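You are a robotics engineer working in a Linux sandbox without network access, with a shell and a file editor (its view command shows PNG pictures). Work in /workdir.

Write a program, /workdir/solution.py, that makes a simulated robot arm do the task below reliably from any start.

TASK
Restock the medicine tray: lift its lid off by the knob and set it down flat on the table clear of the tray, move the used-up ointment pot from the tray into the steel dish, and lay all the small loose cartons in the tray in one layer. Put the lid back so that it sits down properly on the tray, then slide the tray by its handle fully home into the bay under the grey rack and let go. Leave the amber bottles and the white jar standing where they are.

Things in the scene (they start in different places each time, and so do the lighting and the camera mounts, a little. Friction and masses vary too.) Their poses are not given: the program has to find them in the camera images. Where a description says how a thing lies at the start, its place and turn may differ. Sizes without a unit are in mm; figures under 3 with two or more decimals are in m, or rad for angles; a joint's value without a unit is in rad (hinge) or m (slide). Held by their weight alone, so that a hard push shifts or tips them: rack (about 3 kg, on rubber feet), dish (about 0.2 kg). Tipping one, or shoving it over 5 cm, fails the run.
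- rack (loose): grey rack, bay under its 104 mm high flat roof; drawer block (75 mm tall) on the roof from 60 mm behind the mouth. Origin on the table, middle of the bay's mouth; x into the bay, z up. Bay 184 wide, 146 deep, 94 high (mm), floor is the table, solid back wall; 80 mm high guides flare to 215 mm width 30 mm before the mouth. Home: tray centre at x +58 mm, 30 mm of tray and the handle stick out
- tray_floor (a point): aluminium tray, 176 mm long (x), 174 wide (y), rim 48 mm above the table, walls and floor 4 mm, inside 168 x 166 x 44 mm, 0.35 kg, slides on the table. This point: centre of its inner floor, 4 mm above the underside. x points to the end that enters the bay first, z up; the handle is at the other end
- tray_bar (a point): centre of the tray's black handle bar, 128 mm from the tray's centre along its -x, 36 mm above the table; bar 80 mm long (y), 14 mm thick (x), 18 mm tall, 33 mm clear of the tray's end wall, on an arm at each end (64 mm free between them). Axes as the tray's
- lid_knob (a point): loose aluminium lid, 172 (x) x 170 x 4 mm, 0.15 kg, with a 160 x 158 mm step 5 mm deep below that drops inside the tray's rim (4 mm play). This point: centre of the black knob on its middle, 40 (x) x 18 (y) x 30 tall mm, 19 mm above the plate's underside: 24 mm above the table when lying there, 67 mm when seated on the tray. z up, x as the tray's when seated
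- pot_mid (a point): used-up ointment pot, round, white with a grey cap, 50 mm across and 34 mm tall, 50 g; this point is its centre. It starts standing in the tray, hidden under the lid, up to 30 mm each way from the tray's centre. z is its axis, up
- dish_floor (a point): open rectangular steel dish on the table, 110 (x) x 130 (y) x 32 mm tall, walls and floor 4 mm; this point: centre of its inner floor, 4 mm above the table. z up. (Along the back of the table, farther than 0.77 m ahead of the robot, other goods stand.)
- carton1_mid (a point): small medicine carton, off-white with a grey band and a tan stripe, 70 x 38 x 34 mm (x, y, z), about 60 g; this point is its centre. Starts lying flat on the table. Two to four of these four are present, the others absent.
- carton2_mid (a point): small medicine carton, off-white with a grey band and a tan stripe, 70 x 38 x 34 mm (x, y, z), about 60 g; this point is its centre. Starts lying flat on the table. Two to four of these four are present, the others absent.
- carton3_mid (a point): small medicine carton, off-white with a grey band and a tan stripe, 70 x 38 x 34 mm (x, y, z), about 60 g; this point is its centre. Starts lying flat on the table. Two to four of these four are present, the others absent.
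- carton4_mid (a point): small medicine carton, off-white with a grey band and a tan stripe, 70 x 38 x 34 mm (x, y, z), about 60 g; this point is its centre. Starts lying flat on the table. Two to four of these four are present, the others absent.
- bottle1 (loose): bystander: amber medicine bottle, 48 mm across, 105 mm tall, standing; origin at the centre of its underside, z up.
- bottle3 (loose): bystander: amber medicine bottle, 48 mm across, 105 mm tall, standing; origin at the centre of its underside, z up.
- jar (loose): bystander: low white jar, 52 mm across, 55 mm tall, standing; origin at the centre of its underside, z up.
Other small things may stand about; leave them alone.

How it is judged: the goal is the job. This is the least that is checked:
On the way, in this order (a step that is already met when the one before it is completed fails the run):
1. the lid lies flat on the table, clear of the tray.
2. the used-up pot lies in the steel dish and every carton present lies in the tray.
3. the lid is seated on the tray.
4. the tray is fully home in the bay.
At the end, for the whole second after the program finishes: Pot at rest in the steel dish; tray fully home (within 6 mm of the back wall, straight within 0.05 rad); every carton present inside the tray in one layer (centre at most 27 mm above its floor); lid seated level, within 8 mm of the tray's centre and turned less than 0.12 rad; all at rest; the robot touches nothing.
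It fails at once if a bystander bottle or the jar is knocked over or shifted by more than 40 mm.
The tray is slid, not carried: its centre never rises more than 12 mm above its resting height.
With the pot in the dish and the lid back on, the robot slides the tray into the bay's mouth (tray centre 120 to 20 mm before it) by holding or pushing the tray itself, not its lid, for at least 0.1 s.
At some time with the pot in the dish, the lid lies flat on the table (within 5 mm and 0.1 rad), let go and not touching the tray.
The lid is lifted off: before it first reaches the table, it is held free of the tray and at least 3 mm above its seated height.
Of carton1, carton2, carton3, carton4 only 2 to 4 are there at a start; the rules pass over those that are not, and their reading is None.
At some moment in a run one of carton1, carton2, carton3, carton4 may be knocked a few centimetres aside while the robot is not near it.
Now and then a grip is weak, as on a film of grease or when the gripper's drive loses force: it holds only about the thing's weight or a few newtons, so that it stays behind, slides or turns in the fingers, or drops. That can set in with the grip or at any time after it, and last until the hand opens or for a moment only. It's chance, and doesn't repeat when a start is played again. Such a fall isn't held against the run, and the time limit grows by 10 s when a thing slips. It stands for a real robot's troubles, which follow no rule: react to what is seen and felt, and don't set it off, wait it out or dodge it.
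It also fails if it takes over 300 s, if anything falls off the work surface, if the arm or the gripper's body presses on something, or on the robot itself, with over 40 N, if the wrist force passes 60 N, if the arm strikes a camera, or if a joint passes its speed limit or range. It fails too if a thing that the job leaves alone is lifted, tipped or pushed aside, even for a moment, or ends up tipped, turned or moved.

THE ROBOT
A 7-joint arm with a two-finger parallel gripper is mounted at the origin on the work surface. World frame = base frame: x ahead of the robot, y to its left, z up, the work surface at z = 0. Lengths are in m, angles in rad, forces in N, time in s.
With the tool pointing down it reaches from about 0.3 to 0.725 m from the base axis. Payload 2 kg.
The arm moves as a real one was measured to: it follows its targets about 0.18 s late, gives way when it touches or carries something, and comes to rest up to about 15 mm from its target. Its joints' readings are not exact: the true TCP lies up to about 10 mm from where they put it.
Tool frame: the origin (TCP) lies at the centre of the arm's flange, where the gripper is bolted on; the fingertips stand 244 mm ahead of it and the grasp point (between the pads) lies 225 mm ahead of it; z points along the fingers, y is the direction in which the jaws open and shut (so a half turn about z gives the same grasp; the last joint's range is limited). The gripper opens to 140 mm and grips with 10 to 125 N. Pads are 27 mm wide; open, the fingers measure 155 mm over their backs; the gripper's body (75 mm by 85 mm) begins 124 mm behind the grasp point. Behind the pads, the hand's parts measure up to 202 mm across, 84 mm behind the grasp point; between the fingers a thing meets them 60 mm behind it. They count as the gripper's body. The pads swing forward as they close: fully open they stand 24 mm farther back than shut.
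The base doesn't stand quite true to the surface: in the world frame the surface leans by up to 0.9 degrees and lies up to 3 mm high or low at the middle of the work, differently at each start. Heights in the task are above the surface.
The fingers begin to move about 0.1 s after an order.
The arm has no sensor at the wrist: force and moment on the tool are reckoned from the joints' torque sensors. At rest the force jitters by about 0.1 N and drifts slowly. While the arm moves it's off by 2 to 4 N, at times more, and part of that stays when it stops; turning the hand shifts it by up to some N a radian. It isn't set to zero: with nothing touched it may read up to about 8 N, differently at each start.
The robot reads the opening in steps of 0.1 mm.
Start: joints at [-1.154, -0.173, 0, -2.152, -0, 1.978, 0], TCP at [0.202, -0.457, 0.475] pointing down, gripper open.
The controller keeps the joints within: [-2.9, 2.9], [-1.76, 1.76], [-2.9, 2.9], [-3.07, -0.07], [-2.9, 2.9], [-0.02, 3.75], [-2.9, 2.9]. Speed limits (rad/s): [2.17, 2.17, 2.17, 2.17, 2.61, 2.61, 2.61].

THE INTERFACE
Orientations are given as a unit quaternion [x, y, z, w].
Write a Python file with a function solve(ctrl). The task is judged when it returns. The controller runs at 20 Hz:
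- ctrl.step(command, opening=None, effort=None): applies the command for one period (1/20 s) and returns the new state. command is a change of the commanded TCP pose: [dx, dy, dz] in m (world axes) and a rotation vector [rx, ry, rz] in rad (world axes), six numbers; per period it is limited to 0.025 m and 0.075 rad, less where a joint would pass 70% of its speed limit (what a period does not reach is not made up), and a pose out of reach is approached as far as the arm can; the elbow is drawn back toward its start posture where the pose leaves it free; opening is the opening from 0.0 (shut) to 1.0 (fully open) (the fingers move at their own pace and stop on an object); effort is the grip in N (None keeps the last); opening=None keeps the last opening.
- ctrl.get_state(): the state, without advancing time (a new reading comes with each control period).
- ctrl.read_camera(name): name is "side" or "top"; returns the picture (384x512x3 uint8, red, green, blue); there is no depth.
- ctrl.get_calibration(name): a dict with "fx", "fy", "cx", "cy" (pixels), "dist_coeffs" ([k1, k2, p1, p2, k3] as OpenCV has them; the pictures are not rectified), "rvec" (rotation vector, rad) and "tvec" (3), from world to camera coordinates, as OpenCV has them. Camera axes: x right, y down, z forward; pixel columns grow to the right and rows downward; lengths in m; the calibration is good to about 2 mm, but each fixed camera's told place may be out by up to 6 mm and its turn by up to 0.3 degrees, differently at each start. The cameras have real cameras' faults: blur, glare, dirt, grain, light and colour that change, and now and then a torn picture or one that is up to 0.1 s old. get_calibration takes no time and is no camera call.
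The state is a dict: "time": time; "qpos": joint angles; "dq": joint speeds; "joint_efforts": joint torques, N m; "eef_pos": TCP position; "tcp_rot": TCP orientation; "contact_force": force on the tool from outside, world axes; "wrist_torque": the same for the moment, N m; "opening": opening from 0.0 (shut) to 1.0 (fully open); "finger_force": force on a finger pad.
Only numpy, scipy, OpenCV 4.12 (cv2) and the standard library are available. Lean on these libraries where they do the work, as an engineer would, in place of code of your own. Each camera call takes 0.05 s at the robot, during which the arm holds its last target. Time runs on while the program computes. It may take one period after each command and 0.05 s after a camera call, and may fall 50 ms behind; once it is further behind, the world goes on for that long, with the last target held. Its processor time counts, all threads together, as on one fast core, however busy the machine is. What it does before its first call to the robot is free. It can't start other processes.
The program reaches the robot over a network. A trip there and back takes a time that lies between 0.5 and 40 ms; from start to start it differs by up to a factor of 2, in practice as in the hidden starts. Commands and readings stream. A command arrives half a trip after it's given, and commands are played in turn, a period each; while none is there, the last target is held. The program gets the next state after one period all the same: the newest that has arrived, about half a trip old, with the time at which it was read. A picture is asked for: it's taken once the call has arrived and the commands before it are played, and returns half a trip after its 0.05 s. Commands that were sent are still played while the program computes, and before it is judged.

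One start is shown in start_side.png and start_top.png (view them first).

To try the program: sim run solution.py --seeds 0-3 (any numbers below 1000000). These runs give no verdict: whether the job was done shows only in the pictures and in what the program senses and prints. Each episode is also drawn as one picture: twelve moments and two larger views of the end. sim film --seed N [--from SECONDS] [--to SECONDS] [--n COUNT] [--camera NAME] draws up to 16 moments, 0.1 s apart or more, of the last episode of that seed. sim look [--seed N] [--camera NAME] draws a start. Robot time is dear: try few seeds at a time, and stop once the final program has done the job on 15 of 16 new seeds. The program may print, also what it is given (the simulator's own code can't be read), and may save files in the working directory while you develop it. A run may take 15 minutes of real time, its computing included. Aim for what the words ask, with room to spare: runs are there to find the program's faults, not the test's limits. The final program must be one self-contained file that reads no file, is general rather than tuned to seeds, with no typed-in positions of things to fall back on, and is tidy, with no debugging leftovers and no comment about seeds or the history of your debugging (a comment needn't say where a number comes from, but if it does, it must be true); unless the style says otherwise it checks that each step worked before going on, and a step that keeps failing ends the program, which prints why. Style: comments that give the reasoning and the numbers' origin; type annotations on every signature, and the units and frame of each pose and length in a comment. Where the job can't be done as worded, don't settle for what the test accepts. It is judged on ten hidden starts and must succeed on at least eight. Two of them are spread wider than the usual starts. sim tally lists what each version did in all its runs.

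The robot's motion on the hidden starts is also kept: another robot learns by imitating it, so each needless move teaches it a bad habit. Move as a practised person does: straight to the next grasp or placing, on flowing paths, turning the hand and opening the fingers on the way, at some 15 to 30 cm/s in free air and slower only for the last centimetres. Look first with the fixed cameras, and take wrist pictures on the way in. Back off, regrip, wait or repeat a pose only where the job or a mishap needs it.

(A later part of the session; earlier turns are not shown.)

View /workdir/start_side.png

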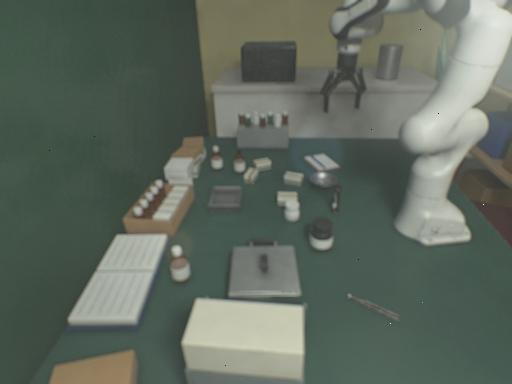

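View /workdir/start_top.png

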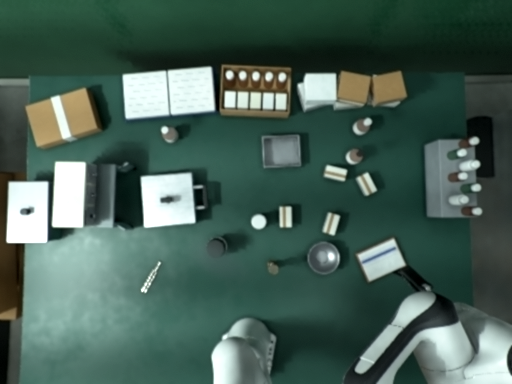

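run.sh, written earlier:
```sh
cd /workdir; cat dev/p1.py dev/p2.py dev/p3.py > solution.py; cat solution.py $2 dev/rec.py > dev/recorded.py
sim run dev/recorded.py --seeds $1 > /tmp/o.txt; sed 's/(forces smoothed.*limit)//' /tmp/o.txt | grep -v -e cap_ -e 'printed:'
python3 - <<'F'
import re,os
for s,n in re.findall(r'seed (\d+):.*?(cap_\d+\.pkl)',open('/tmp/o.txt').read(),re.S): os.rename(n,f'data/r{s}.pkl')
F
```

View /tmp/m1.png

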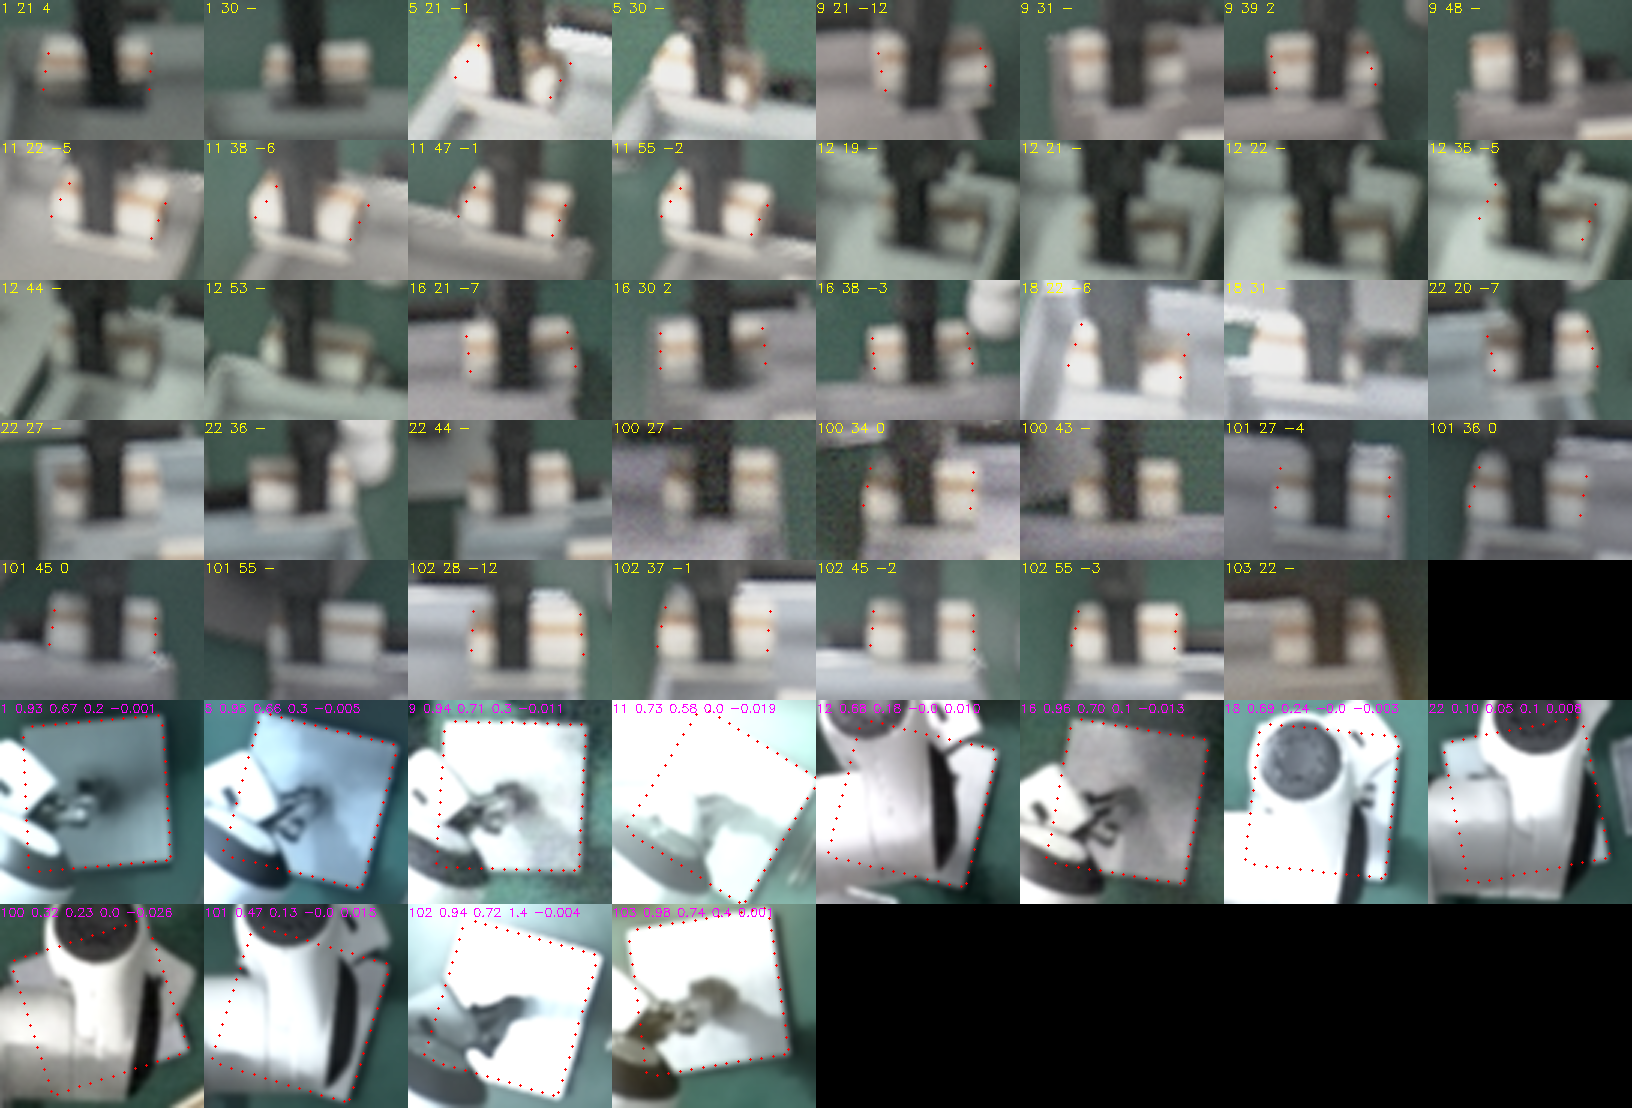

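```bash
cd /workdir; cat > dev/td.py <<'E'
import pickle,sys; sys.path.insert(0,'.')
from solution import *
np.set_printoptions(precision=1,suppress=True,linewidth=200)
a=np.linspace(0,2*np.pi,40,endpoint=False); ALL=[]
for s in sys.argv[1:]:
    d=pickle.load(open(f'data/r{s}.pkl','rb')); c=Camera(d['cal']['top']); rows=[]; left=None; lid=None
    for p in d['pics']:
        if p['name']!='top': continue
        v0=View(c,[p['rgb']],p['balls'])
        if left is not None:
            q=fit_box(v0.tinted(2,-1),(left['pose']+left['off'])[[0,1,3]],LAID_CARTON,.1)
            if q is not None and s in('103','12'): print('   laid across',round(1e3*heading(left['pose'][3]+np.pi/2)@(q[:2]-left['pose'][:2]),1)); left=None
        if p['tray'] is not None and apart(p['pose'],p['tray'])<.07 and p['pose'][2]<.03 and p['state']['opening']<.36: left=p
        if np.abs(p['state']['dq'][[1,3]]).max()>.08: continue
        v=View(c,[p['rgb']],np.array([[0,0,0,.001]])).tinted(-1,0); P,A=skeleton(p['state']['qpos']); o=P[6]-.19*A[6]
        m=np.c_[.033*np.cos(a),.033*np.sin(a),o[2]+0*a,np.cos(a),np.sin(a),0*a]
        f=v.fit([*o[:2],0],m,(9,4,2))
        if f.support>.8 and f.visible>.7: rows.append(np.r_[o[:2]*100,(f.pose[:2]-o[:2])*1e3,f.growth,p['off'][:2]*1e3])
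    R=np.array(rows)
    if s in('103','12'): print(R)
    t=R[(R[:,1]>15)&(R[:,1]<30)].mean(0); k=R[R[:,1]<-22]; print(s,'tray',t[2:],'pick',k.mean(0)[2:] if len(k) else '')
E
python3 dev/td.py 1 5 9 11 12 16 18 22 100 101 102 103; sim film --seed 103 --from 26.8 --to 27.8 --n 4
```

```text
1 tray [ -6.4  -1.1  -0.7 -10.6   9.4] pick [ -6.8  10.6  -0.6 -11.3   9.2]
5 tray [-2.8 -7.4 -0.7 -4.3  2. ] pick [-6.1  4.3 -0.7 -4.3  2.6]
9 tray [ 5.3 -4.6 -0.7  0.4  5.1] pick [ 1.7  6.  -0.9  0.7  7.9]
11 tray [ -6.3  -7.   -0.6 -10.2   2.9] pick [-8.   1.9 -0.6 -9.7  3.8]
   laid across 1.8
   laid across 2.7
[[ 64.5   9.8  -5.2  -3.3  -0.8  -5.2  -1.5]
 [ 46.8  19.8  -0.4  -4.7  -0.5  -5.5  -1.6]
 [ 63.2 -11.8  -6.9   1.7  -0.8  -4.8  -1.4]
 [ 46.8 -15.8  -3.3   3.4  -0.5  -4.8  -1.4]
 [ 46.7 -16.   -3.7   3.7  -0.5  -4.7  -1.4]
 [ 48.7   1.2  -3.3  12.8  -0.6  -5.1  -1.4]
 [ 46.4 -15.5  -3.7   3.1  -0.5  -4.8  -1.4]
 [ 43.4  26.2   0.6  -6.   -0.5  -5.7   2.2]
 [ 50.5  24.4  -0.9  -6.1  -0.6  -5.4   4.1]
 [ 45.2  18.2  -0.4  -4.6  -0.5  -5.2   4.3]
 [ 64.4   9.1  -5.6  -3.1  -0.8  -4.9   4.2]
 [ 45.9  21.6  -0.1  -5.6  -0.5  -5.3   4.4]
 [ 43.2   9.3  -0.8  -2.1  -0.2  -5.    4.3]
 [ 46.6  34.2   0.3  -7.4  -0.7  -5.7   4.5]]
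12 tray [-0.3 -5.4 -0.5 -5.4  2.7] pick 
16 tray [ -4.  -10.9  -0.5  -7.5  -2.9] pick [-7.1 -1.1 -0.4 -4.9  0.6]
18 tray [-0.3 -8.  -0.8 -2.9  2.3] pick [ 0.5  6.  -0.7 -2.3  1.6]
22 tray [-2.2 -8.9 -0.5 -6.4  0.4] pick [-5.2 -0.5 -0.3 -1.   1. ]
100 tray [ -2.3 -15.9  -0.7  -8.2  -3.7] pick [-5.2 -4.  -0.6 -5.4 -0.2]
101 tray [-2.1 -8.6 -0.7 -5.  -0.2] pick [-3.8  5.2 -0.7 -3.8  0.1]
102 tray [ 2.8 -4.1 -0.5 -0.9  7.4] pick [ 1.6  6.  -0.6  2.8  9.4]
   laid across 11.3
[[ 50.9  18.2  -2.7   1.   -0.6  -6.7   8. ]
 [ 71.  -16.4  -8.    8.3  -0.8 -11.6   8.9]
 [ 56.8 -25.3  -5.1  11.5  -0.7 -10.8   8.5]
 [ 49.1  21.2  -1.9  -0.2  -0.6  -6.2   7.9]
 [ 39.8   7.   -1.9   3.6  -0.2  -6.4   7.7]
 [ 37.6  -9.1   1.8  18.8  -0.8  -7.4   7.7]
 [ 40.8   3.4  -2.6   4.   -0.2  -6.7   7.7]
 [ 40.7   3.3  -2.3   4.1  -0.2  -6.7   7.7]
 [ 40.7   3.3  -2.4   4.1  -0.2  -6.7   7.7]]
103 tray [-2.3  0.4 -0.6 -6.4  8. ] pick [ -5.1  11.5  -0.7 -10.8   8.5]
picture: /workdir/pics/part_0_103.png
```

View /workdir/pics/part_0_103.png

```bash
cd /workdir; python3 - <<'E'
import pickle,numpy as np
np.set_printoptions(precision=3,suppress=True)
for l in pickle.load(open(f'data/r103.pkl','rb'))['log']:
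    t=l[5]['time']
    if 27.3<t<27.75 or 33.4<t<33.7 or 38.8<t<39: print(round(t,2),l[0],l[1],round(l[5]['opening']*140,1),round(l[5]['finger_force'],1),l[5]['contact_force'].round(1),l[5]['wrist_torque'].round(2))
E
```

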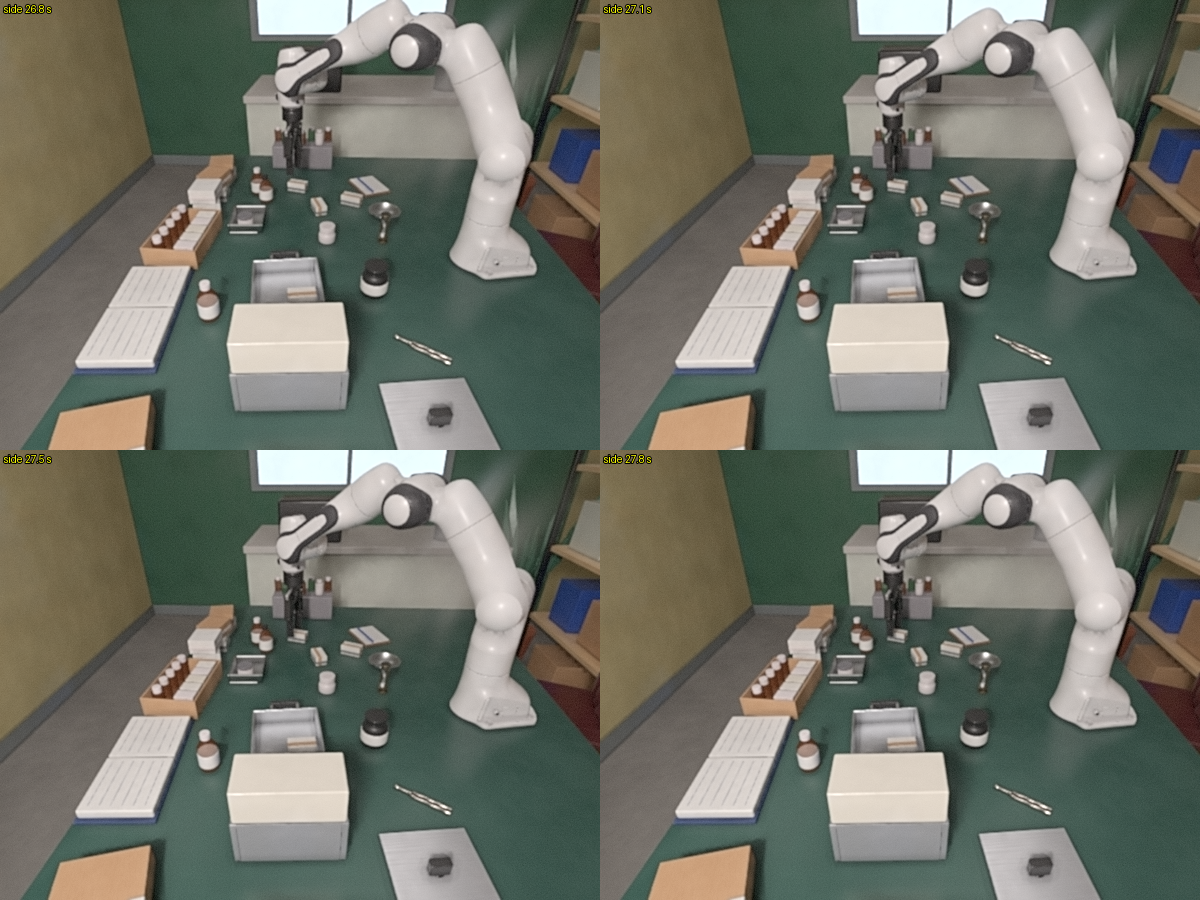

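```text
27.35 [ 0.563 -0.424  0.035 -0.303] [ 0.563 -0.422  0.048 -0.303] 70.0 0.0 [1.4 1.8 3.6] [-0.3  -0.36  0.31]
27.4 [ 0.563 -0.424  0.031 -0.303] [ 0.563 -0.422  0.045 -0.303] 70.0 0.0 [-0.6  2.1  4.3] [-0.25  0.02 -0.02]
27.45 [ 0.563 -0.424  0.027 -0.303] [ 0.564 -0.422  0.041 -0.303] 70.0 0.0 [-0.9  2.9  4.1] [-0.08  0.09 -0.08]
27.5 [ 0.563 -0.424  0.023 -0.303] [ 0.564 -0.422  0.036 -0.303] 70.0 0.0 [-0.2  0.8  2.2] [-0.21 -0.03 -0.  ]
27.55 [ 0.563 -0.424  0.019 -0.303] [ 0.564 -0.424  0.032 -0.301] 70.1 19.9 [-12.1   5.1  35.5] [-0.63  4.32 -0.29]
27.6 [ 0.563 -0.424  0.034 -0.303] [ 0.564 -0.427  0.032 -0.299] 70.0 0.0 [-0.9  1.7  3.8] [-0.1   0.07 -0.03]
27.65 [ 0.563 -0.424  0.037 -0.303] [ 0.564 -0.428  0.032 -0.298] 70.0 0.9 [-1.8  0.8  5.4] [-0.38  0.33 -0.19]
27.7 [ 0.563 -0.424  0.043 -0.303] [ 0.564 -0.428  0.033 -0.298] 70.0 0.0 [-0.1  0.8  2.4] [-0.3  -0.08  0.09]
33.42 [ 0.355 -0.322  0.03  -0.407] [ 0.355 -0.322  0.043 -0.407] 62.0 0.0 [-0.5  1.6  3.4] [-0.23  0.08 -0.05]
33.48 [ 0.355 -0.322  0.026 -0.407] [ 0.355 -0.322  0.039 -0.408] 62.0 0.0 [1.  0.3 3.8] [-0.57 -0.24  0.19]
33.52 [ 0.355 -0.322  0.022 -0.407] [ 0.355 -0.322  0.034 -0.409] 62.0 0.0 [-0.2 -0.9  3.1] [-0.68  0.04 -0.03]
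33.58 [ 0.355 -0.322  0.019 -0.407] [ 0.355 -0.322  0.03  -0.409] 62.1 27.2 [-9.8  7.2 46. ] [-0.99  3.61 -0.16]
33.62 [ 0.355 -0.322  0.033 -0.407] [ 0.357 -0.325  0.031 -0.41 ] 62.0 0.0 [1.  0.9 5.4] [-0.47 -0.23  0.17]
33.67 [ 0.355 -0.322  0.036 -0.407] [ 0.357 -0.326  0.03  -0.411] 62.0 2.4 [-0.6  1.8  9.1] [-0.24  0.23 -0.06]
38.82 [ 0.359 -0.326  0.026 -0.407] [ 0.359 -0.326  0.039 -0.408] 62.0 0.0 [-0.5  2.1  3.8] [-0.23  0.1  -0.09]
38.87 [ 0.359 -0.326  0.022 -0.407] [ 0.358 -0.326  0.034 -0.408] 62.0 0.0 [-0.1  1.3  2.4] [-0.16  0.01 -0.02]
38.92 [ 0.359 -0.326  0.019 -0.407] [ 0.358 -0.326  0.03  -0.408] 62.1 25.6 [-8.7  6.8 41.7] [-0.65  3.21 -0.1 ]
38.97 [ 0.359 -0.326  0.033 -0.407] [ 0.36  -0.329  0.031 -0.409] 62.0 0.0 [-0.8  1.1  4.3] [-0.23  0.12 -0.12]
```

```bash
cd /workdir; PYTHONPATH=dev python3 - <<'E'
from ed import sub
sub('dev/p1.py',('    tan = view.tinted(1, -1)\n','\n\n\ndef change'),'''    along, across = np.arange(-0.07, 0.0701, 0.001), np.arange(-0.033, 0.0331, 0.003)
    sight = to_local(hand, view.camera.place)
    slant = sight[0] / sight[1]
    points = to_world(hand, np.insert(np.array(list(product(along, across))), 2, z, 1))
    red, green, blue = (np.log(view.sample(view.rgb[..., k], points) + 30).reshape(len(along), -1) for k in range(3))
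    tan = ndimage.gaussian_filter(red - 0.3 * green - 0.7 * blue, (1.5, 0.7))
    ridge = tan[:, 3:-3] - (tan[:, :-6] + tan[:, 6:]) / 2
    row = ridge[np.abs(along) < 0.045].sum(0).argmax()
    aside, profile = across[3:-3][row], ridge[:, row]
    # The near finger hides the middle. Elsewhere the carton is where the ridge is over half its height.
    shown = np.abs(along - slant * (aside - np.sign(sight[1]) * 0.023)) > PAD_WIDTH / 2 + 0.003
    height = np.sort(profile[shown])[-14]
    gain = np.clip(profile / max(height, 1e-3) - 0.5, -0.3, 0.3) * shown
    shifts = along[np.abs(along) < 0.03]
    inside = np.abs(along - shifts[:, None]) < CARTON[0] / 2 + 0.0005
    best = (inside @ gain).argmax()
    if height < 0.02 or np.corrcoef(inside[best][shown], gain[shown])[0, 1] < 0.75:
        return None
    # The stripe is 5 mm off the carton's middle. More than that comes from an error in z, and
    # is taken out along the line of sight.
    return to_world(hand, (shifts[best] - slant * (aside - np.clip(aside, -0.005, 0.005)), 0))''')
sub('dev/th.py','h[2]+.02;','h[2]+.025;')
E
python3 dev/th.py 1 5 9 11 12 16 18 22 100 101 102 103; python3 -c "
import cv2; cv2.imwrite('/tmp/m1.png',cv2.imread('/tmp/m1.png')[:700])"
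```

View /tmp/m1.png

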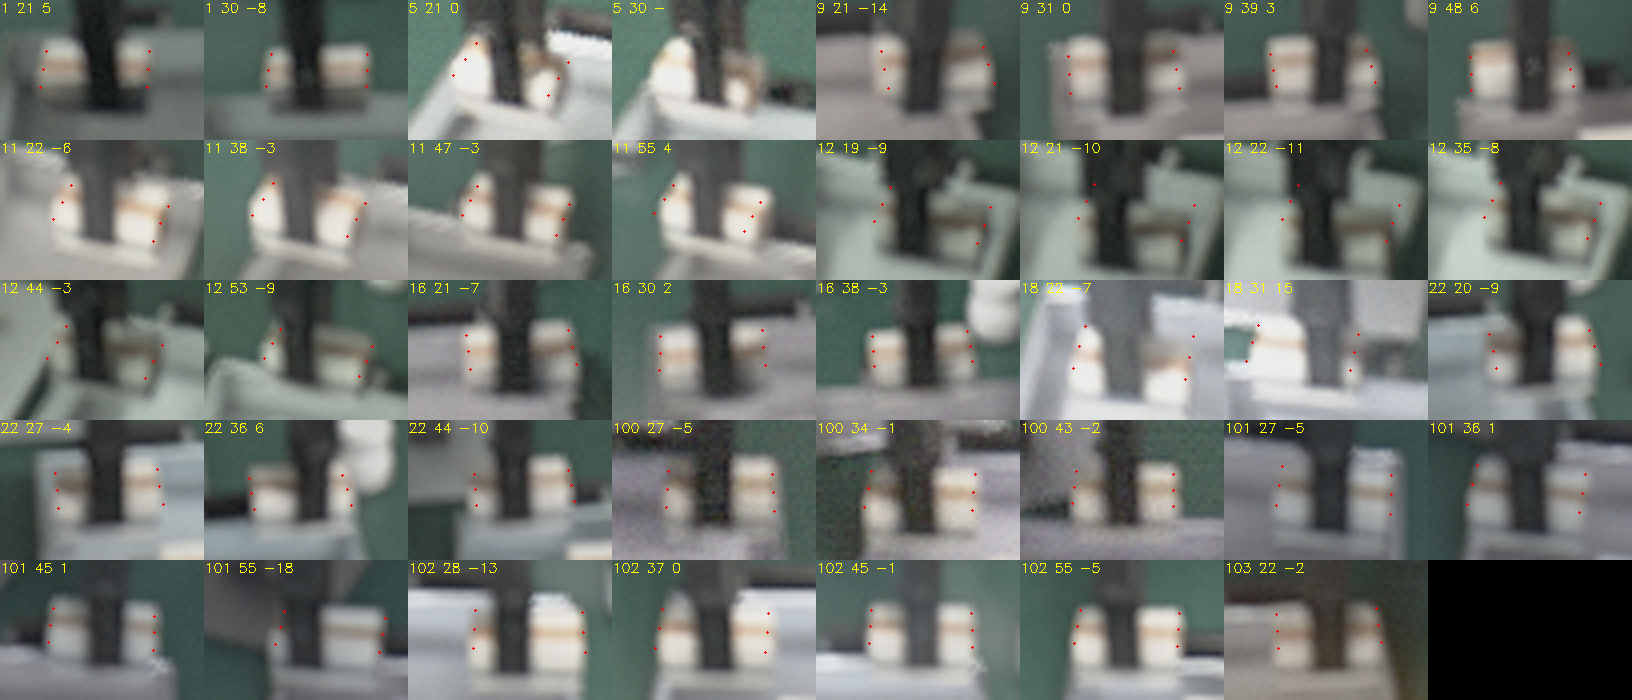

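```bash
cd /workdir; cat > dev/te.py <<'E'
import pickle,sys,glob; sys.path.insert(0,'.')
from p1 import *
from scipy.optimize import minimize
np.set_printoptions(precision=1,suppress=True,linewidth=200)
def B(h,d):
    r=np.hypot(*h[:2]); u=h[:2]/r; t=np.array([-u[1],u[0]]); c=h[:2]-(.5,0)
    return np.array([d[0],d[1],d@u,d@t,d@c,d@(-c[1],c[0]),d@u*(r-.5),d@heading(h[3]),d@heading(h[3]+np.pi/2),d@c*c[1]])
names='x y rad tan scale rot rad2 toolx tooly lean'.split(); R=[]
for fn in sorted(glob.glob('data/r*.pkl')):
    if fn=='data/r0.pkl': continue
    d=pickle.load(open(fn,'rb')); P=d['pics']; C={n:Camera(d['cal'][n]) for n in d['cal']}; V=lambda p:View(C[p['name']],[p['rgb']],p['balls']); t0=P[2]['tray']; align_side_camera(V(P[1]),t0); O=[]
    A=lambda h:heading(h[3]); J=lambda h:heading(h[3]+np.pi/2)
    p=P[3]
    if p['name']!='side': continue
    h0=p['pose']; r=find_fingers(V(p),h0+p['off']*(0,0,1,0)); s=J(h0)@(fit_covered_tray(V(p),t0).pose[:2]-h0[:2])
    O.append((B(h0,J(h0)),s,2))
    if r and abs(r[1]*np.sign(J(h0)@r[0])-s)<.006: O.append((B(h0,r[0]),r[1],1.5))
    p=P[4]; h=p['pose']; f=V(p).fit((h+p['off'])[[0,1,3]],LID_LYING_EDGES,(6,3,2))
    if h[2]<.04 and f.visible>.6 and quality(f)>.75: O+=[(B(h,J(h)),J(h)@(f.pose[:2]-h[:2]),1.5),(B(h,A(h))-B(h0,A(h0)),A(h)@(f.pose[:2]-h[:2])-A(h0)@(t0[:2]-h0[:2]),1.5)]
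    for i,p in enumerate(P):
        if p['name']=='side' and p['hold'] and .03<p['hold']<.042 and P[i-1]['name']=='top' and p['state']['finger_force']>25:
            g=P[i-1]['pose']; h=p['pose']; q=find_held_carton(V(p),(h+p['off'])[[0,1,3]],h[2]+p['off'][2]+.025); b=None
            for k in range(i-2,-1,-1):
                if P[k]['name']=='top' and b is None: b=fit_box(V(P[k]),V(P[k]).fit((g+P[i-1]['off'])[[0,1,3]],CARTON_EDGES).pose,CARTON)
            if q is not None and b is not None: O.append((B(h,A(h))-B(g,A(g)),A(h)@(q-h[:2])-A(g)@(b[:2]-g[:2]),2))
            l=P[i+1]; h=l['pose']
            for k in range(i+2,min(i+5,len(P))):
                if P[k]['name']=='top' and l['name']=='top':
                    q=fit_box(V(P[k]).tinted(2,-1),(h+l['off'])[[0,1,3]],(.07,.038,.038),.1)
                    if q is not None: O.append((B(h,J(h)),J(h)@(q[:2]-h[:2]),1.5)); break
    R.append((np.array([o[0] for o in O]),np.array([o[1] for o in O])*1e3,np.array([o[2] for o in O])))
print(len(R),sum(len(r[1]) for r in R))
def nll(x,show=False):
    S=np.diag(x[:10]**2); Ks=[np.linalg.inv(H@S@H.T+np.diag((n*x[10])**2)) for H,y,n in R]
    I=sum(H.T@K@H for (H,y,n),K in zip(R,Ks))+np.eye(10)/6**2; m=np.linalg.solve(I,sum(H.T@K@y for (H,y,n),K in zip(R,Ks)))
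    if show: print(names);print('mean',m,'\n+-  ',np.sqrt(np.diag(np.linalg.inv(I))),'\nsd  ',np.abs(x))
    return sum((y-H@m)@K@(y-H@m)-np.linalg.slogdet(K)[1] for (H,y,n),K in zip(R,Ks))+m@m/36+np.linalg.slogdet(I)[1]
nll(minimize(nll,np.r_[[3.]*10,1]).x,True)
E
python3 dev/te.py
```

```text
12 91
['x', 'y', 'rad', 'tan', 'scale', 'rot', 'rad2', 'toolx', 'tooly', 'lean']
mean [ 0.3  4.3 -5.   1.2 -1.9  5.6  0.7  0.4 -0.5  1. ] 
+-   [2.5 2.4 2.5 2.3 4.3 4.  4.9 3.1 0.8 3.4] 
sd   [4.1 5.1 0.  0.  0.  0.  7.8 0.  0.  0.  1.2]
```

```bash
cd /workdir; PYTHONPATH=dev python3 - <<'E'
from ed import sub
sub('dev/p2.py',('    It is linear in x and y','    def offset'),'''    A Kalman filter learns its terms. Level ones: shifts in x, in y, outward from the base and
    round it, a stretch and a twist. Upright ones: a shift and two slopes. They start from their
    means and spreads in trial runs of this arm, the spreads widened."""

    def __init__(self) -> None:
        self.terms = np.array([0.0, 0.004, -0.005, 0.001, 0.0, 0.005, -0.003, 0.0, 0.0])
        self.covariance = np.diag(np.array([0.006, 0.006, 0.003, 0.003, 0.005, 0.005, 0.006, 0.012, 0.012]) ** 2)

    @staticmethod
    def row(place: Vector, direction: Vector) -> Array:
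        """Weights of the terms in the offset at a place (x, y) along a direction (x, y[, z])."""
        dx, dy, dz = np.append(direction, 0)[:3]
        out_x, out_y = heading(np.arctan2(place[1], place[0]))
        x, y = place[0] - np.mean(REACH), place[1]
        return np.array([dx, dy, dx * out_x + dy * out_y, dy * out_x - dx * out_y,
                         dx * x + dy * y, dy * x - dx * y, dz, dz * x, dz * y])

''','noise: float) -> None:\n        """Take in that row @ terms was measured as value; a wild one means a slip and is dropped."""','noise: float, sure: bool = False) -> None:\n        """Take in that row @ terms was measured as value. Unless sure, a wild one is put down to a slip."""',
'if surprise ** 2 <','if sure or surprise ** 2 <','APPROACH, FEEL = 0.08','APPROACH, FEEL = 0.075',
'''        self.trim = np.zeros(6)''','''        self.moments = deque([np.array(self.state["wrist_torque"])], maxlen=8)
        self.trim = np.zeros(6)''','''        self.forces.append(np.array(self.state["contact_force"]))
''','''        self.forces.append(np.array(self.state["contact_force"]))
        self.moments.append(np.array(self.state["wrist_torque"]))

    def touched_side(self) -> Array:
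        """Level direction (x, y) toward the finger that has just come down on something."""
        force, moment = (values[-1] - np.median(values, 0) for values in (self.forces, self.moments))
        at_tips = moment + np.cross((0, 0, TOOL), force)
        return heading(self.target[3] + np.pi / 2) * np.sign(at_tips[:2] @ heading(self.target[3]))
''')
sub('dev/p1.py','    global DBG; DBG = score\n','','def find_pot(','''def follow_patch(before: View, after: View, old: Array, guess: Array, size: Vector) -> Array:
    """Flat pose, within 12 mm of guess, of what stood at the flat pose old in an earlier picture;
    size gives the sides and the height of the patch that is matched."""
    cell, spare, images = 0.0005, 0.012, []
    for view, pose, margin in ((after, guess, spare), (before, old, 0.0)):
        half = np.array(size[:2]) / 2 + margin
        grid = Grid(-half, half, cell)
        points = to_world(pose, np.insert(grid.xy[::2, ::2], 2, size[2], -1))
        image = view.sample(view.red, points.reshape(-1, 3)).reshape(points.shape[:2])
        images.append(cv2.resize(image.astype(np.float32), None, fx=2, fy=2))
    match = cv2.matchTemplate(*images, cv2.TM_CCOEFF_NORMED)
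    shift = np.array(np.unravel_index(match.argmax(), match.shape)) * cell - spare
    return np.append(to_world(guess, shift), guess[2]) if match.max() > 0.7 else guess


def find_pot(''')
sub('dev/p3.py','self.first_top = top\n','self.first_top = top  # to tell later what has changed\n',
'        self.tray = self.lid.copy()\n','        self.tray = self.lid.copy()\n        self.first_lid, self.first_handle = self.lid, self.handle()\n',
'        top, side = self.look("top", 3)','        self.bump: tuple[Array, Array] | None = None  # a carton that a finger met, and the miss (x, y)\n        top, side = self.look("top", 3)',
'(0.016, 0.012, 0.009','(0.02, 0.016, 0.012, 0.009',
'''            # A turned lid shows the arm's offset in a second direction, and the hand has to come
            # round to the cartons' places anyway.
''','''            # Well off to the side of the top camera the lid shows past the wrist, and a turned
            # one then tells the arm's offset in both directions. The hand has to come round to
            # the cartons' slots anyway.
''','+ 0.08 * abs(np.sin(turn)))','+ in_sight * (0.2 + 0.1 * abs(np.sin(turn))))',
'        best_score, best = -np.inf, None\n','        in_sight = np.linalg.norm(places - self.cameras["top"].place[:2], axis=1) > 0.48\n        best_score, best = -np.inf, None\n',
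'near the tray, but not hiding it','roomy, and near the tray',
('    def lid_is_aside','        if self.lid_z != LID_TOP_LYING or'),'''    def lid_stayed(self) -> bool:
        """After a slip just above where the lid was: is it still there, to be taken again at once?"""
        arm = self.arm
        if arm.opening() > KNOB[1] / 2 or apart(arm.pose(), self.taken) > 0.01:
            return False
        if self.lid_z == LID_TOP_SEATED:
            fit = fit_covered_tray(self.look("side"), self.lid)
        else:
            fit = self.look("top").fit(self.lid, LID_LYING_EDGES)
        if quality(fit) < 0.7 or fit.visible < 0.6:
            return False
        self.lid = fit.pose
        return True

    def lid_is_aside(self) -> bool:
        """After a mishap: does the lid lie on the bare table, well clear of everything?"""
        if self.lid_stayed():
            return False
        self.find_lid_again()
''',
('        high = arm.pose()[2] - seat[2] > 0.003','    # ------------------------------------------------------------ the pot'),'''        # On the rim its step holds it 5 mm up; but after a weak grip its height in the fingers is unknown.
        if arm.pose()[2] - seat[2] > 0.003 and not arm.weak:
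            self.feel_for_seat(seat)
        felt = abs(arm.pose()[2] - seat[2]) < 0.003 and not arm.weak
        self.release(0.01)
        fit = fit_covered_tray(self.look("side"), self.tray)
        if not felt or (quality(fit) > 0.6 and np.abs(to_local(self.tray, fit.pose)).max() > 0.006):
            raise Mishap("the lid may not have sat down")

    def feel_for_seat(self, seat: Array) -> None:
        """Rub the lid round a spiral about the hand pose seat (as read) until it drops in."""
        arm = self.arm
        for angle in np.arange(0, 4 * np.pi, 0.3):
            arm.step(seat + np.append(0.0005 * angle * heading(angle), (-0.001, 0)))
            arm.watch()
            if arm.pose()[2] - seat[2] < 0.002:
                break
        arm.yield_to_contact()

    def lid_is_seated(self) -> bool:
        """After a mishap: is the lid's step inside the rim all round, so that it must have dropped in?"""
        if self.lid_stayed():
            return False
        self.find_lid_again()
        if apart(self.lid, self.tray) > 0.03:
            return False
        # The two outlines merge, so the knob stands for the lid and the handle for the tray.
        views, handle = (self.first_top, self.top), self.handle()
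        self.lid = follow_patch(*views, self.first_lid, self.lid, (0.07, 0.05, LID_TOP_SEATED + KNOB[2] / 2))
        self.tray = self.tray + follow_patch(*views, self.first_handle, handle, (0.034, 0.11, BAR_Z + 0.005)) - handle
        corners = to_local(self.tray, to_world(self.lid, patch(LID_STEP, 2)))
        return bool(np.all(np.abs(corners) < np.array(TRAY_INSIDE) / 2))

''',
'''                raise Mishap("a finger came down on something")''','''                self.bump = (thing.pose, -arm.touched_side() * (grasp.gap - thing.size[1]) / 2)
                raise Mishap("a finger came down on something")''',
'''        if all(t.size == CARTON and t.base == FLOOR''','''        if self.bump and any(apart(t.pose, self.bump[0]) < 0.005 for t in loose):
            # The carton that a finger met was where it was thought to be, so the hand was not.
            miss = np.linalg.norm(self.bump[1])
            row = self.eye.row(self.bump[0], self.bump[1] / miss)
            self.eye.learn(row, row @ self.eye.terms + miss, 0.003, sure=True)
        self.bump = None
        if all(t.size == CARTON and t.base == FLOOR''',
'''            inward = np.sign(along @ (self.tray[:2] - place))
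            nudge += 0.005 * (inward if high > 0.039 else -inward)
''','''            # Away from the wall first; then, if it has a neighbour, away from that.
            inward = np.sign(along @ (self.tray[:2] - place))
            neighbour = any(abs(to_local(end[[0, 1, 3]], pose)[1]) < CARTON[1] for pose in self.laid)
            nudge = -0.005 * inward if number and neighbour else nudge + 0.005 * inward
''','top_z = hand[2] - end[2] + LAID_CARTON[2]','top_z = hand[2] - end[2] + LAID_CARTON[2] - PERIOD * arm.twist[2]  # the picture is a period old')
sub('dev/p1.py','KNOB = (','LID_STEP = (0.160, 0.158)\nKNOB = (')
sub('dev/p3.py','handle, (0.034, 0.11, BAR_Z + 0.005))','handle, (0.04, 0.11, BAR_Z + 0.005))')
E
cat > /tmp/a.py <<'E'
import pickle,sys; sys.path.insert(0,'dev')
from p1 import *
for s,t in((5,41),(11,66),(16,49),(22,54),(22,62)):
    d=pickle.load(open(f'data/r{s}.pkl','rb')); P=d['pics']; c=Camera(d['cal']['top']); V=lambda p:View(c,[p['rgb']],p['balls']); t0=P[2]['tray']
    p=next(p for p in P if p['state']['time']>t); T=p['tray']; lid=V(p).fit(T,LID_SEATED_EDGES).pose
    print(s,'knob',(to_local(T,follow_patch(V(P[0]),V(p),t0,lid,(.07,.05,.067)))*1e3).round(1),round(lid[2]-T[2],3),end=' ')
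    for x,w in((-.113,.04),(-.125,.05)):
        H=lambda t:np.append(to_world(t,(x,0)),t[2]); print('handle',(to_local(H(T),follow_patch(V(P[0]),V(p),H(t0),H(T),(w,.11,.041)))*1e3).round(1),end=' ')
    print()
E
python3 /tmp/a.py; bash dev/run.sh 103-108
```

```text
5 knob [ 2.  -1.5] -0.005 handle [0. 1.] handle [0. 1.] 
11 knob [ 1.3 -1.4] -0.002 handle [1.  0.5] handle [1.  0.5] 
16 knob [ 2.5 -2.6] -0.005 handle [-1.  0.] handle [-1.  0.] 
22 knob [9.1 0.9] -0.002 handle [-0.   0.5] handle [-0.   0.5] 
22 knob [0.3 1.1] -0.0 handle [-0.5  0.5] handle [-0.5  0.5] 
seed 103: ran (67.28 s, 0.28 s of it while the program computed)
  peaks : {'wrist_N': 9.8, 'joint_speed': 0.45}
    done: the tray is restocked and home
    e! 0/-0.3 | H! 1/-2.4 | e 1/1.9 | H! 0/-0.5 | e 0/1.5 | H! 1/-1.3 | e 1/1.0 | H! 1/0.2 | e 1/2.3 | H! 1/-0.1 | e 1/2.0 | H! 0/1.9 | e! 1/-0.7 | H! 3/-0.2 | e 1/1.4
    end [-1.2 -0.2] -0.004 eye [-0. 12. -6.  2. -2.  3. -3. -4.  2.] weak []
seed 104: ran (48.31 s, 0.28 s of it while the program computed)
  peaks : {'wrist_N': 9.0, 'joint_speed': 0.44}
    done: the tray is restocked and home
    e! 1/2.8 | H! 3/2.4 | e 1/-0.0 | H! 1/-2.3 | e 1/0.5 | H! 1/-1.0 | e 1/2.2 | H! 0/-1.0 | e! 1/1.6 | H! 2/-1.0 | e 1/1.0
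    end [ 2.7 -0.5] 0.0 eye [-5.  5. -4.  4.  3. 11. -4.  9. -6.] weak []
seed 105: ran (67.27 s, 0.25 s of it while the program computed)
  peaks : {'wrist_N': 10.8, 'joint_speed': 0.44}
    done: the tray is restocked and home
    e! 1/3.7 | H! 2/0.6 | e 1/0.5 | H! 1/0.5 | e 1/1.4 | H! 2/-4.2 | e 1/1.9 | H! 2/-13.0 | e 1/0.4 | H! 2/-2.0 | e 1/0.6 | H! 2/-1.5 | e! 1/2.0 | H! 2/-0.3 | e 1/1.3
    end [ 3.  -0.4] -0.002 eye [ 5. 13. -2.  2. -2.  4. -7.  7.  2.] weak [28]
seed 106: ran (67.28 s, 0.28 s of it while the program computed)
  peaks : {'wrist_N': 9.69, 'joint_speed': 0.5}
    done: the tray is restocked and home
    e! 1/5.3 | H! 2/-1.7 | e 1/0.8 | H! 1/-3.1 | e 1/0.1 | H! 0/1.2 | e 1/0.2 | H! 1/2.4 | e 1/2.1 | H! 1/-0.1 | e 1/0.6 | H! 1/5.2 | e! 0/-1.8 | H! 3/0.2 | e 0/1.0
    end [-1.5  0.1] -0.005 eye [  2.   1.  -6.   1.   0.   4.  -6. -10.  -6.] weak [48]
seed 107: ran (61.53 s, 0.23 s of it while the program computed)
  peaks : {'wrist_N': 11.59, 'joint_speed': 0.42}
    40.4 s, putting the lid back: the lid may not have sat down
    49.8 s, putting the lid back: the lid may not have sat down
    done: the tray is restocked and home
    e! 0/-0.2 | H! 1/-0.8 | e 1/0.6 | H! 1/0.5 | e 1/1.4 | H! 2/-3.9 | e 1/1.1 | H! 1/-3.6 | e! 1/0.5 | H! 0/11.0 | e! 1/-0.0 | H! 2/2.2 | e 1/0.7
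    end [-1.  -0.4] 0.0 eye [ 1. -3. -6.  1. -2.  8. -5.  3.  6.] weak [38]
seed 108: ran (65.78 s, 0.27 s of it while the program computed)
  peaks : {'wrist_N': 9.63, 'joint_speed': 0.5}
    done: the tray is restocked and home
    e! 2/5.5 | H! 2/-3.3 | e 1/0.1 | H! 0/-0.4 | e 0/1.8 | H! 1/-0.4 | e 2/1.9 | H! 1/2.2 | e 2/1.5 | H! 1/0.7 | e 0/0.7 | H! 1/-0.0 | e! 1/-1.4 | H! 4/0.7 | e 0/1.3
    end [-0.8  0.1] -0.002 eye [-0.  2. -5.  1. -1.  6. -8. -8. -3.] weak []
seed 103 drawn, picture: /workdir/pics/film_52_103.png
seed 104 drawn, picture: /workdir/pics/film_52_104.png
seed 105 drawn, picture: /workdir/pics/film_52_105.png
seed 106 drawn, picture: /workdir/pics/film_52_106.png
seed 107 drawn, picture: /workdir/pics/film_52_107.png
seed 108 drawn, picture: /workdir/pics/film_52_108.png
6 run
```

```bash
cd /workdir; cat > /tmp/a.py <<'E'
import pickle,sys; sys.path.insert(0,'dev')
from p1 import *
np.set_printoptions(precision=1,suppress=True,linewidth=220)
for s in (22,103,108,106,107):
    d=pickle.load(open(f'data/r{s}.pkl','rb')); L=d['log']
    for p in d['pics'][8:]:
      if abs(p['pose'][2]+p['off'][2]-.06)<.012 and p['name']=='side' and not p['hold']:
        i=max(k for k,l in enumerate(L) if l[5]['time']<p['state']['time']-.15); W=L[i-13:i]; h=W[-1][0]; T=p['tray']
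        print(s,round(p['state']['time'],1))
        print(' z ',np.array([l[1][2]+p['off'][2] for l in W])*1e3); print(' ff',np.array([l[5]['finger_force'] for l in W])); print(' Fz',np.array([l[5]['contact_force'][2] for l in W]))
        print(' My',np.array([l[5]['wrist_torque'][:2]@heading(T[2]+np.pi/2) for l in W])); print(' xy',np.array([to_local([*h[:2],T[2]],l[1]) for l in W[4::3]]).ravel()*1e3)
E
python3 /tmp/a.py; python3 dev/z.py 22:t:0.1 22:t:53 22:t:56 22:t:64 2>&1 | tail -1; python3 dev/z.py 22:t:5 22:t:53 22:t:56 22:t:64 107:t:5 107:t:40.3 107:t:43.5 107:t:53
```

View /tmp/m0.png

```text
22 53.0
 z  [61.9 62.6 63.4 64.2 64.8 64.8 64.1 63.1 61.8 60.4 59.  58.7 58.7]
 ff [53.2 53.2 53.2 53.2 53.2 53.2 53.2 53.2 53.2 52.5 53.8 53.4 53.2]
 Fz [-6.6 -6.6 -6.4 -6.2 -5.2 -4.8 -4.7 -4.2 -3.1 -5.1  1.   2.3  2.5]
 My [1.  1.  0.8 0.9 0.8 0.9 0.7 0.8 0.7 0.9 1.  0.7 1. ]
 xy [-0.2 -0.1 -1.   1.6 -0.4 -0.1]
22 61.4
 z  [76.5 71.7 67.9 64.9 62.5 60.7 59.7 58.9 57.9 57.1 56.8 56.8 56.7]
 ff [59.3 59.3 59.3 59.3 59.3 59.3 59.3 59.3 59.3 59.8 59.9 59.8 59.9]
 Fz [-6.4 -8.  -6.7 -5.3 -6.7 -7.3 -6.5 -5.9 -6.4 -3.6 -2.9 -2.9 -1.2]
 My [0.9 1.1 0.9 0.8 1.  1.  1.  0.8 1.  1.2 1.3 1.3 1.1]
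 xy [ 0.9 -1.9  0.9 -1.1  0.7 -0.2]
103 59.3
 z  [73.2 71.6 70.1 68.3 66.  63.7 61.6 59.7 57.9 56.6 56.6 56.6 56.2]
 ff [60.4 60.4 60.4 60.4 60.4 60.4 60.4 60.4 60.4 60.7 60.6 60.5 60.6]
 Fz [2.2 2.  2.3 2.9 2.9 1.1 1.3 2.9 1.4 6.2 4.7 3.3 5.3]
 My [ 0.3  0.2  0.3  0.3  0.2  0.1  0.2  0.3  0.3 -0.1  0.3  0.2  0.1]
 xy [-0.   0.4 -0.2 -0.   0.1 -2. ]
108 57.7
 z  [76.1 74.5 73.3 72.2 70.8 68.4 65.5 62.4 59.5 57.  56.8 56.9 56.7]
 ff [60.3 60.3 60.3 60.3 60.3 60.3 60.3 60.3 60.3 60.4 60.5 60.4 60.4]
 Fz [-5.8 -5.5 -4.8 -4.8 -4.9 -4.5 -3.6 -3.7 -5.6  0.8  0.7 -2.4 -1. ]
 My [-0.2 -0.2 -0.1 -0.1 -0.  -0.1 -0.1 -0.1 -0.1 -0.4 -0.4 -0.2 -0.3]
 xy [-0.   0.9  0.  -0.6  0.7 -3.4]
106 59.5
 z  [79.3 76.6 73.5 69.7 65.6 61.8 58.5 56.2 56.3 56.4 56.3 56.1 55.9]
 ff [60.3 60.3 60.3 60.3 60.3 60.3 60.4 60.4 60.5 60.4 60.4 60.4 60.4]
 Fz [-0.9 -1.2 -0.4  0.9 -2.  -0.2 -0.8  4.1  1.7 -0.1  0.4  1.1  3.1]
 My [ 0.   0.  -0.  -0.3  0.1 -0.2 -0.1 -0.2 -0.2  0.1  0.1 -0.2 -0.4]
 xy [-0.6 -0.1  0.1 -1.4  1.8 -3.2]
107 40.4
 z  [124.8 116.7 108.1  99.8  92.6  87.1  83.3  80.7  78.6  76.5  73.9  70.8  67.8]
 ff [65.5 65.5 65.5 65.5 65.5 65.5 65.5 65.5 65.5 65.5 65.5 65.5 71.9]
 Fz [-0.4  1.2 -2.2 -1.7 -0.5 -1.9  0.2 -0.7  0.7 -0.5  0.3  1.  50.5]
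 My [ 0.  -0.1  0.2 -0.1 -0.3 -0.1 -0.5 -0.2 -0.3 -0.  -0.3 -0.3  0.5]
 xy [-0.6 -1.5  0.8 -0.   0.4  1.3]
107 49.8
 z  [77.4 75.1 73.5 72.3 71.3 69.9 67.7 65.  62.3 59.6 57.8 57.8 58. ]
 ff [59.6 59.6 59.6 59.6 59.6 59.6 59.6 59.6 59.6 59.8 60.5 60.4 60.3]
 Fz [ 0.5 -0.5 -0.  -1.3 -0.1 -0.6 -0.2  0.6 -1.1 -1.5  6.4  7.5  6.2]
 My [-0.5 -0.1 -0.3  0.1 -0.1  0.1 -0.1 -0.4  0.   0.4 -0.8 -0.9 -0.6]
 xy [-0.2  0.3 -0.1  0.5 -0.3 -0.9]
TypeError: 'NoneType' object is not subscriptable
```

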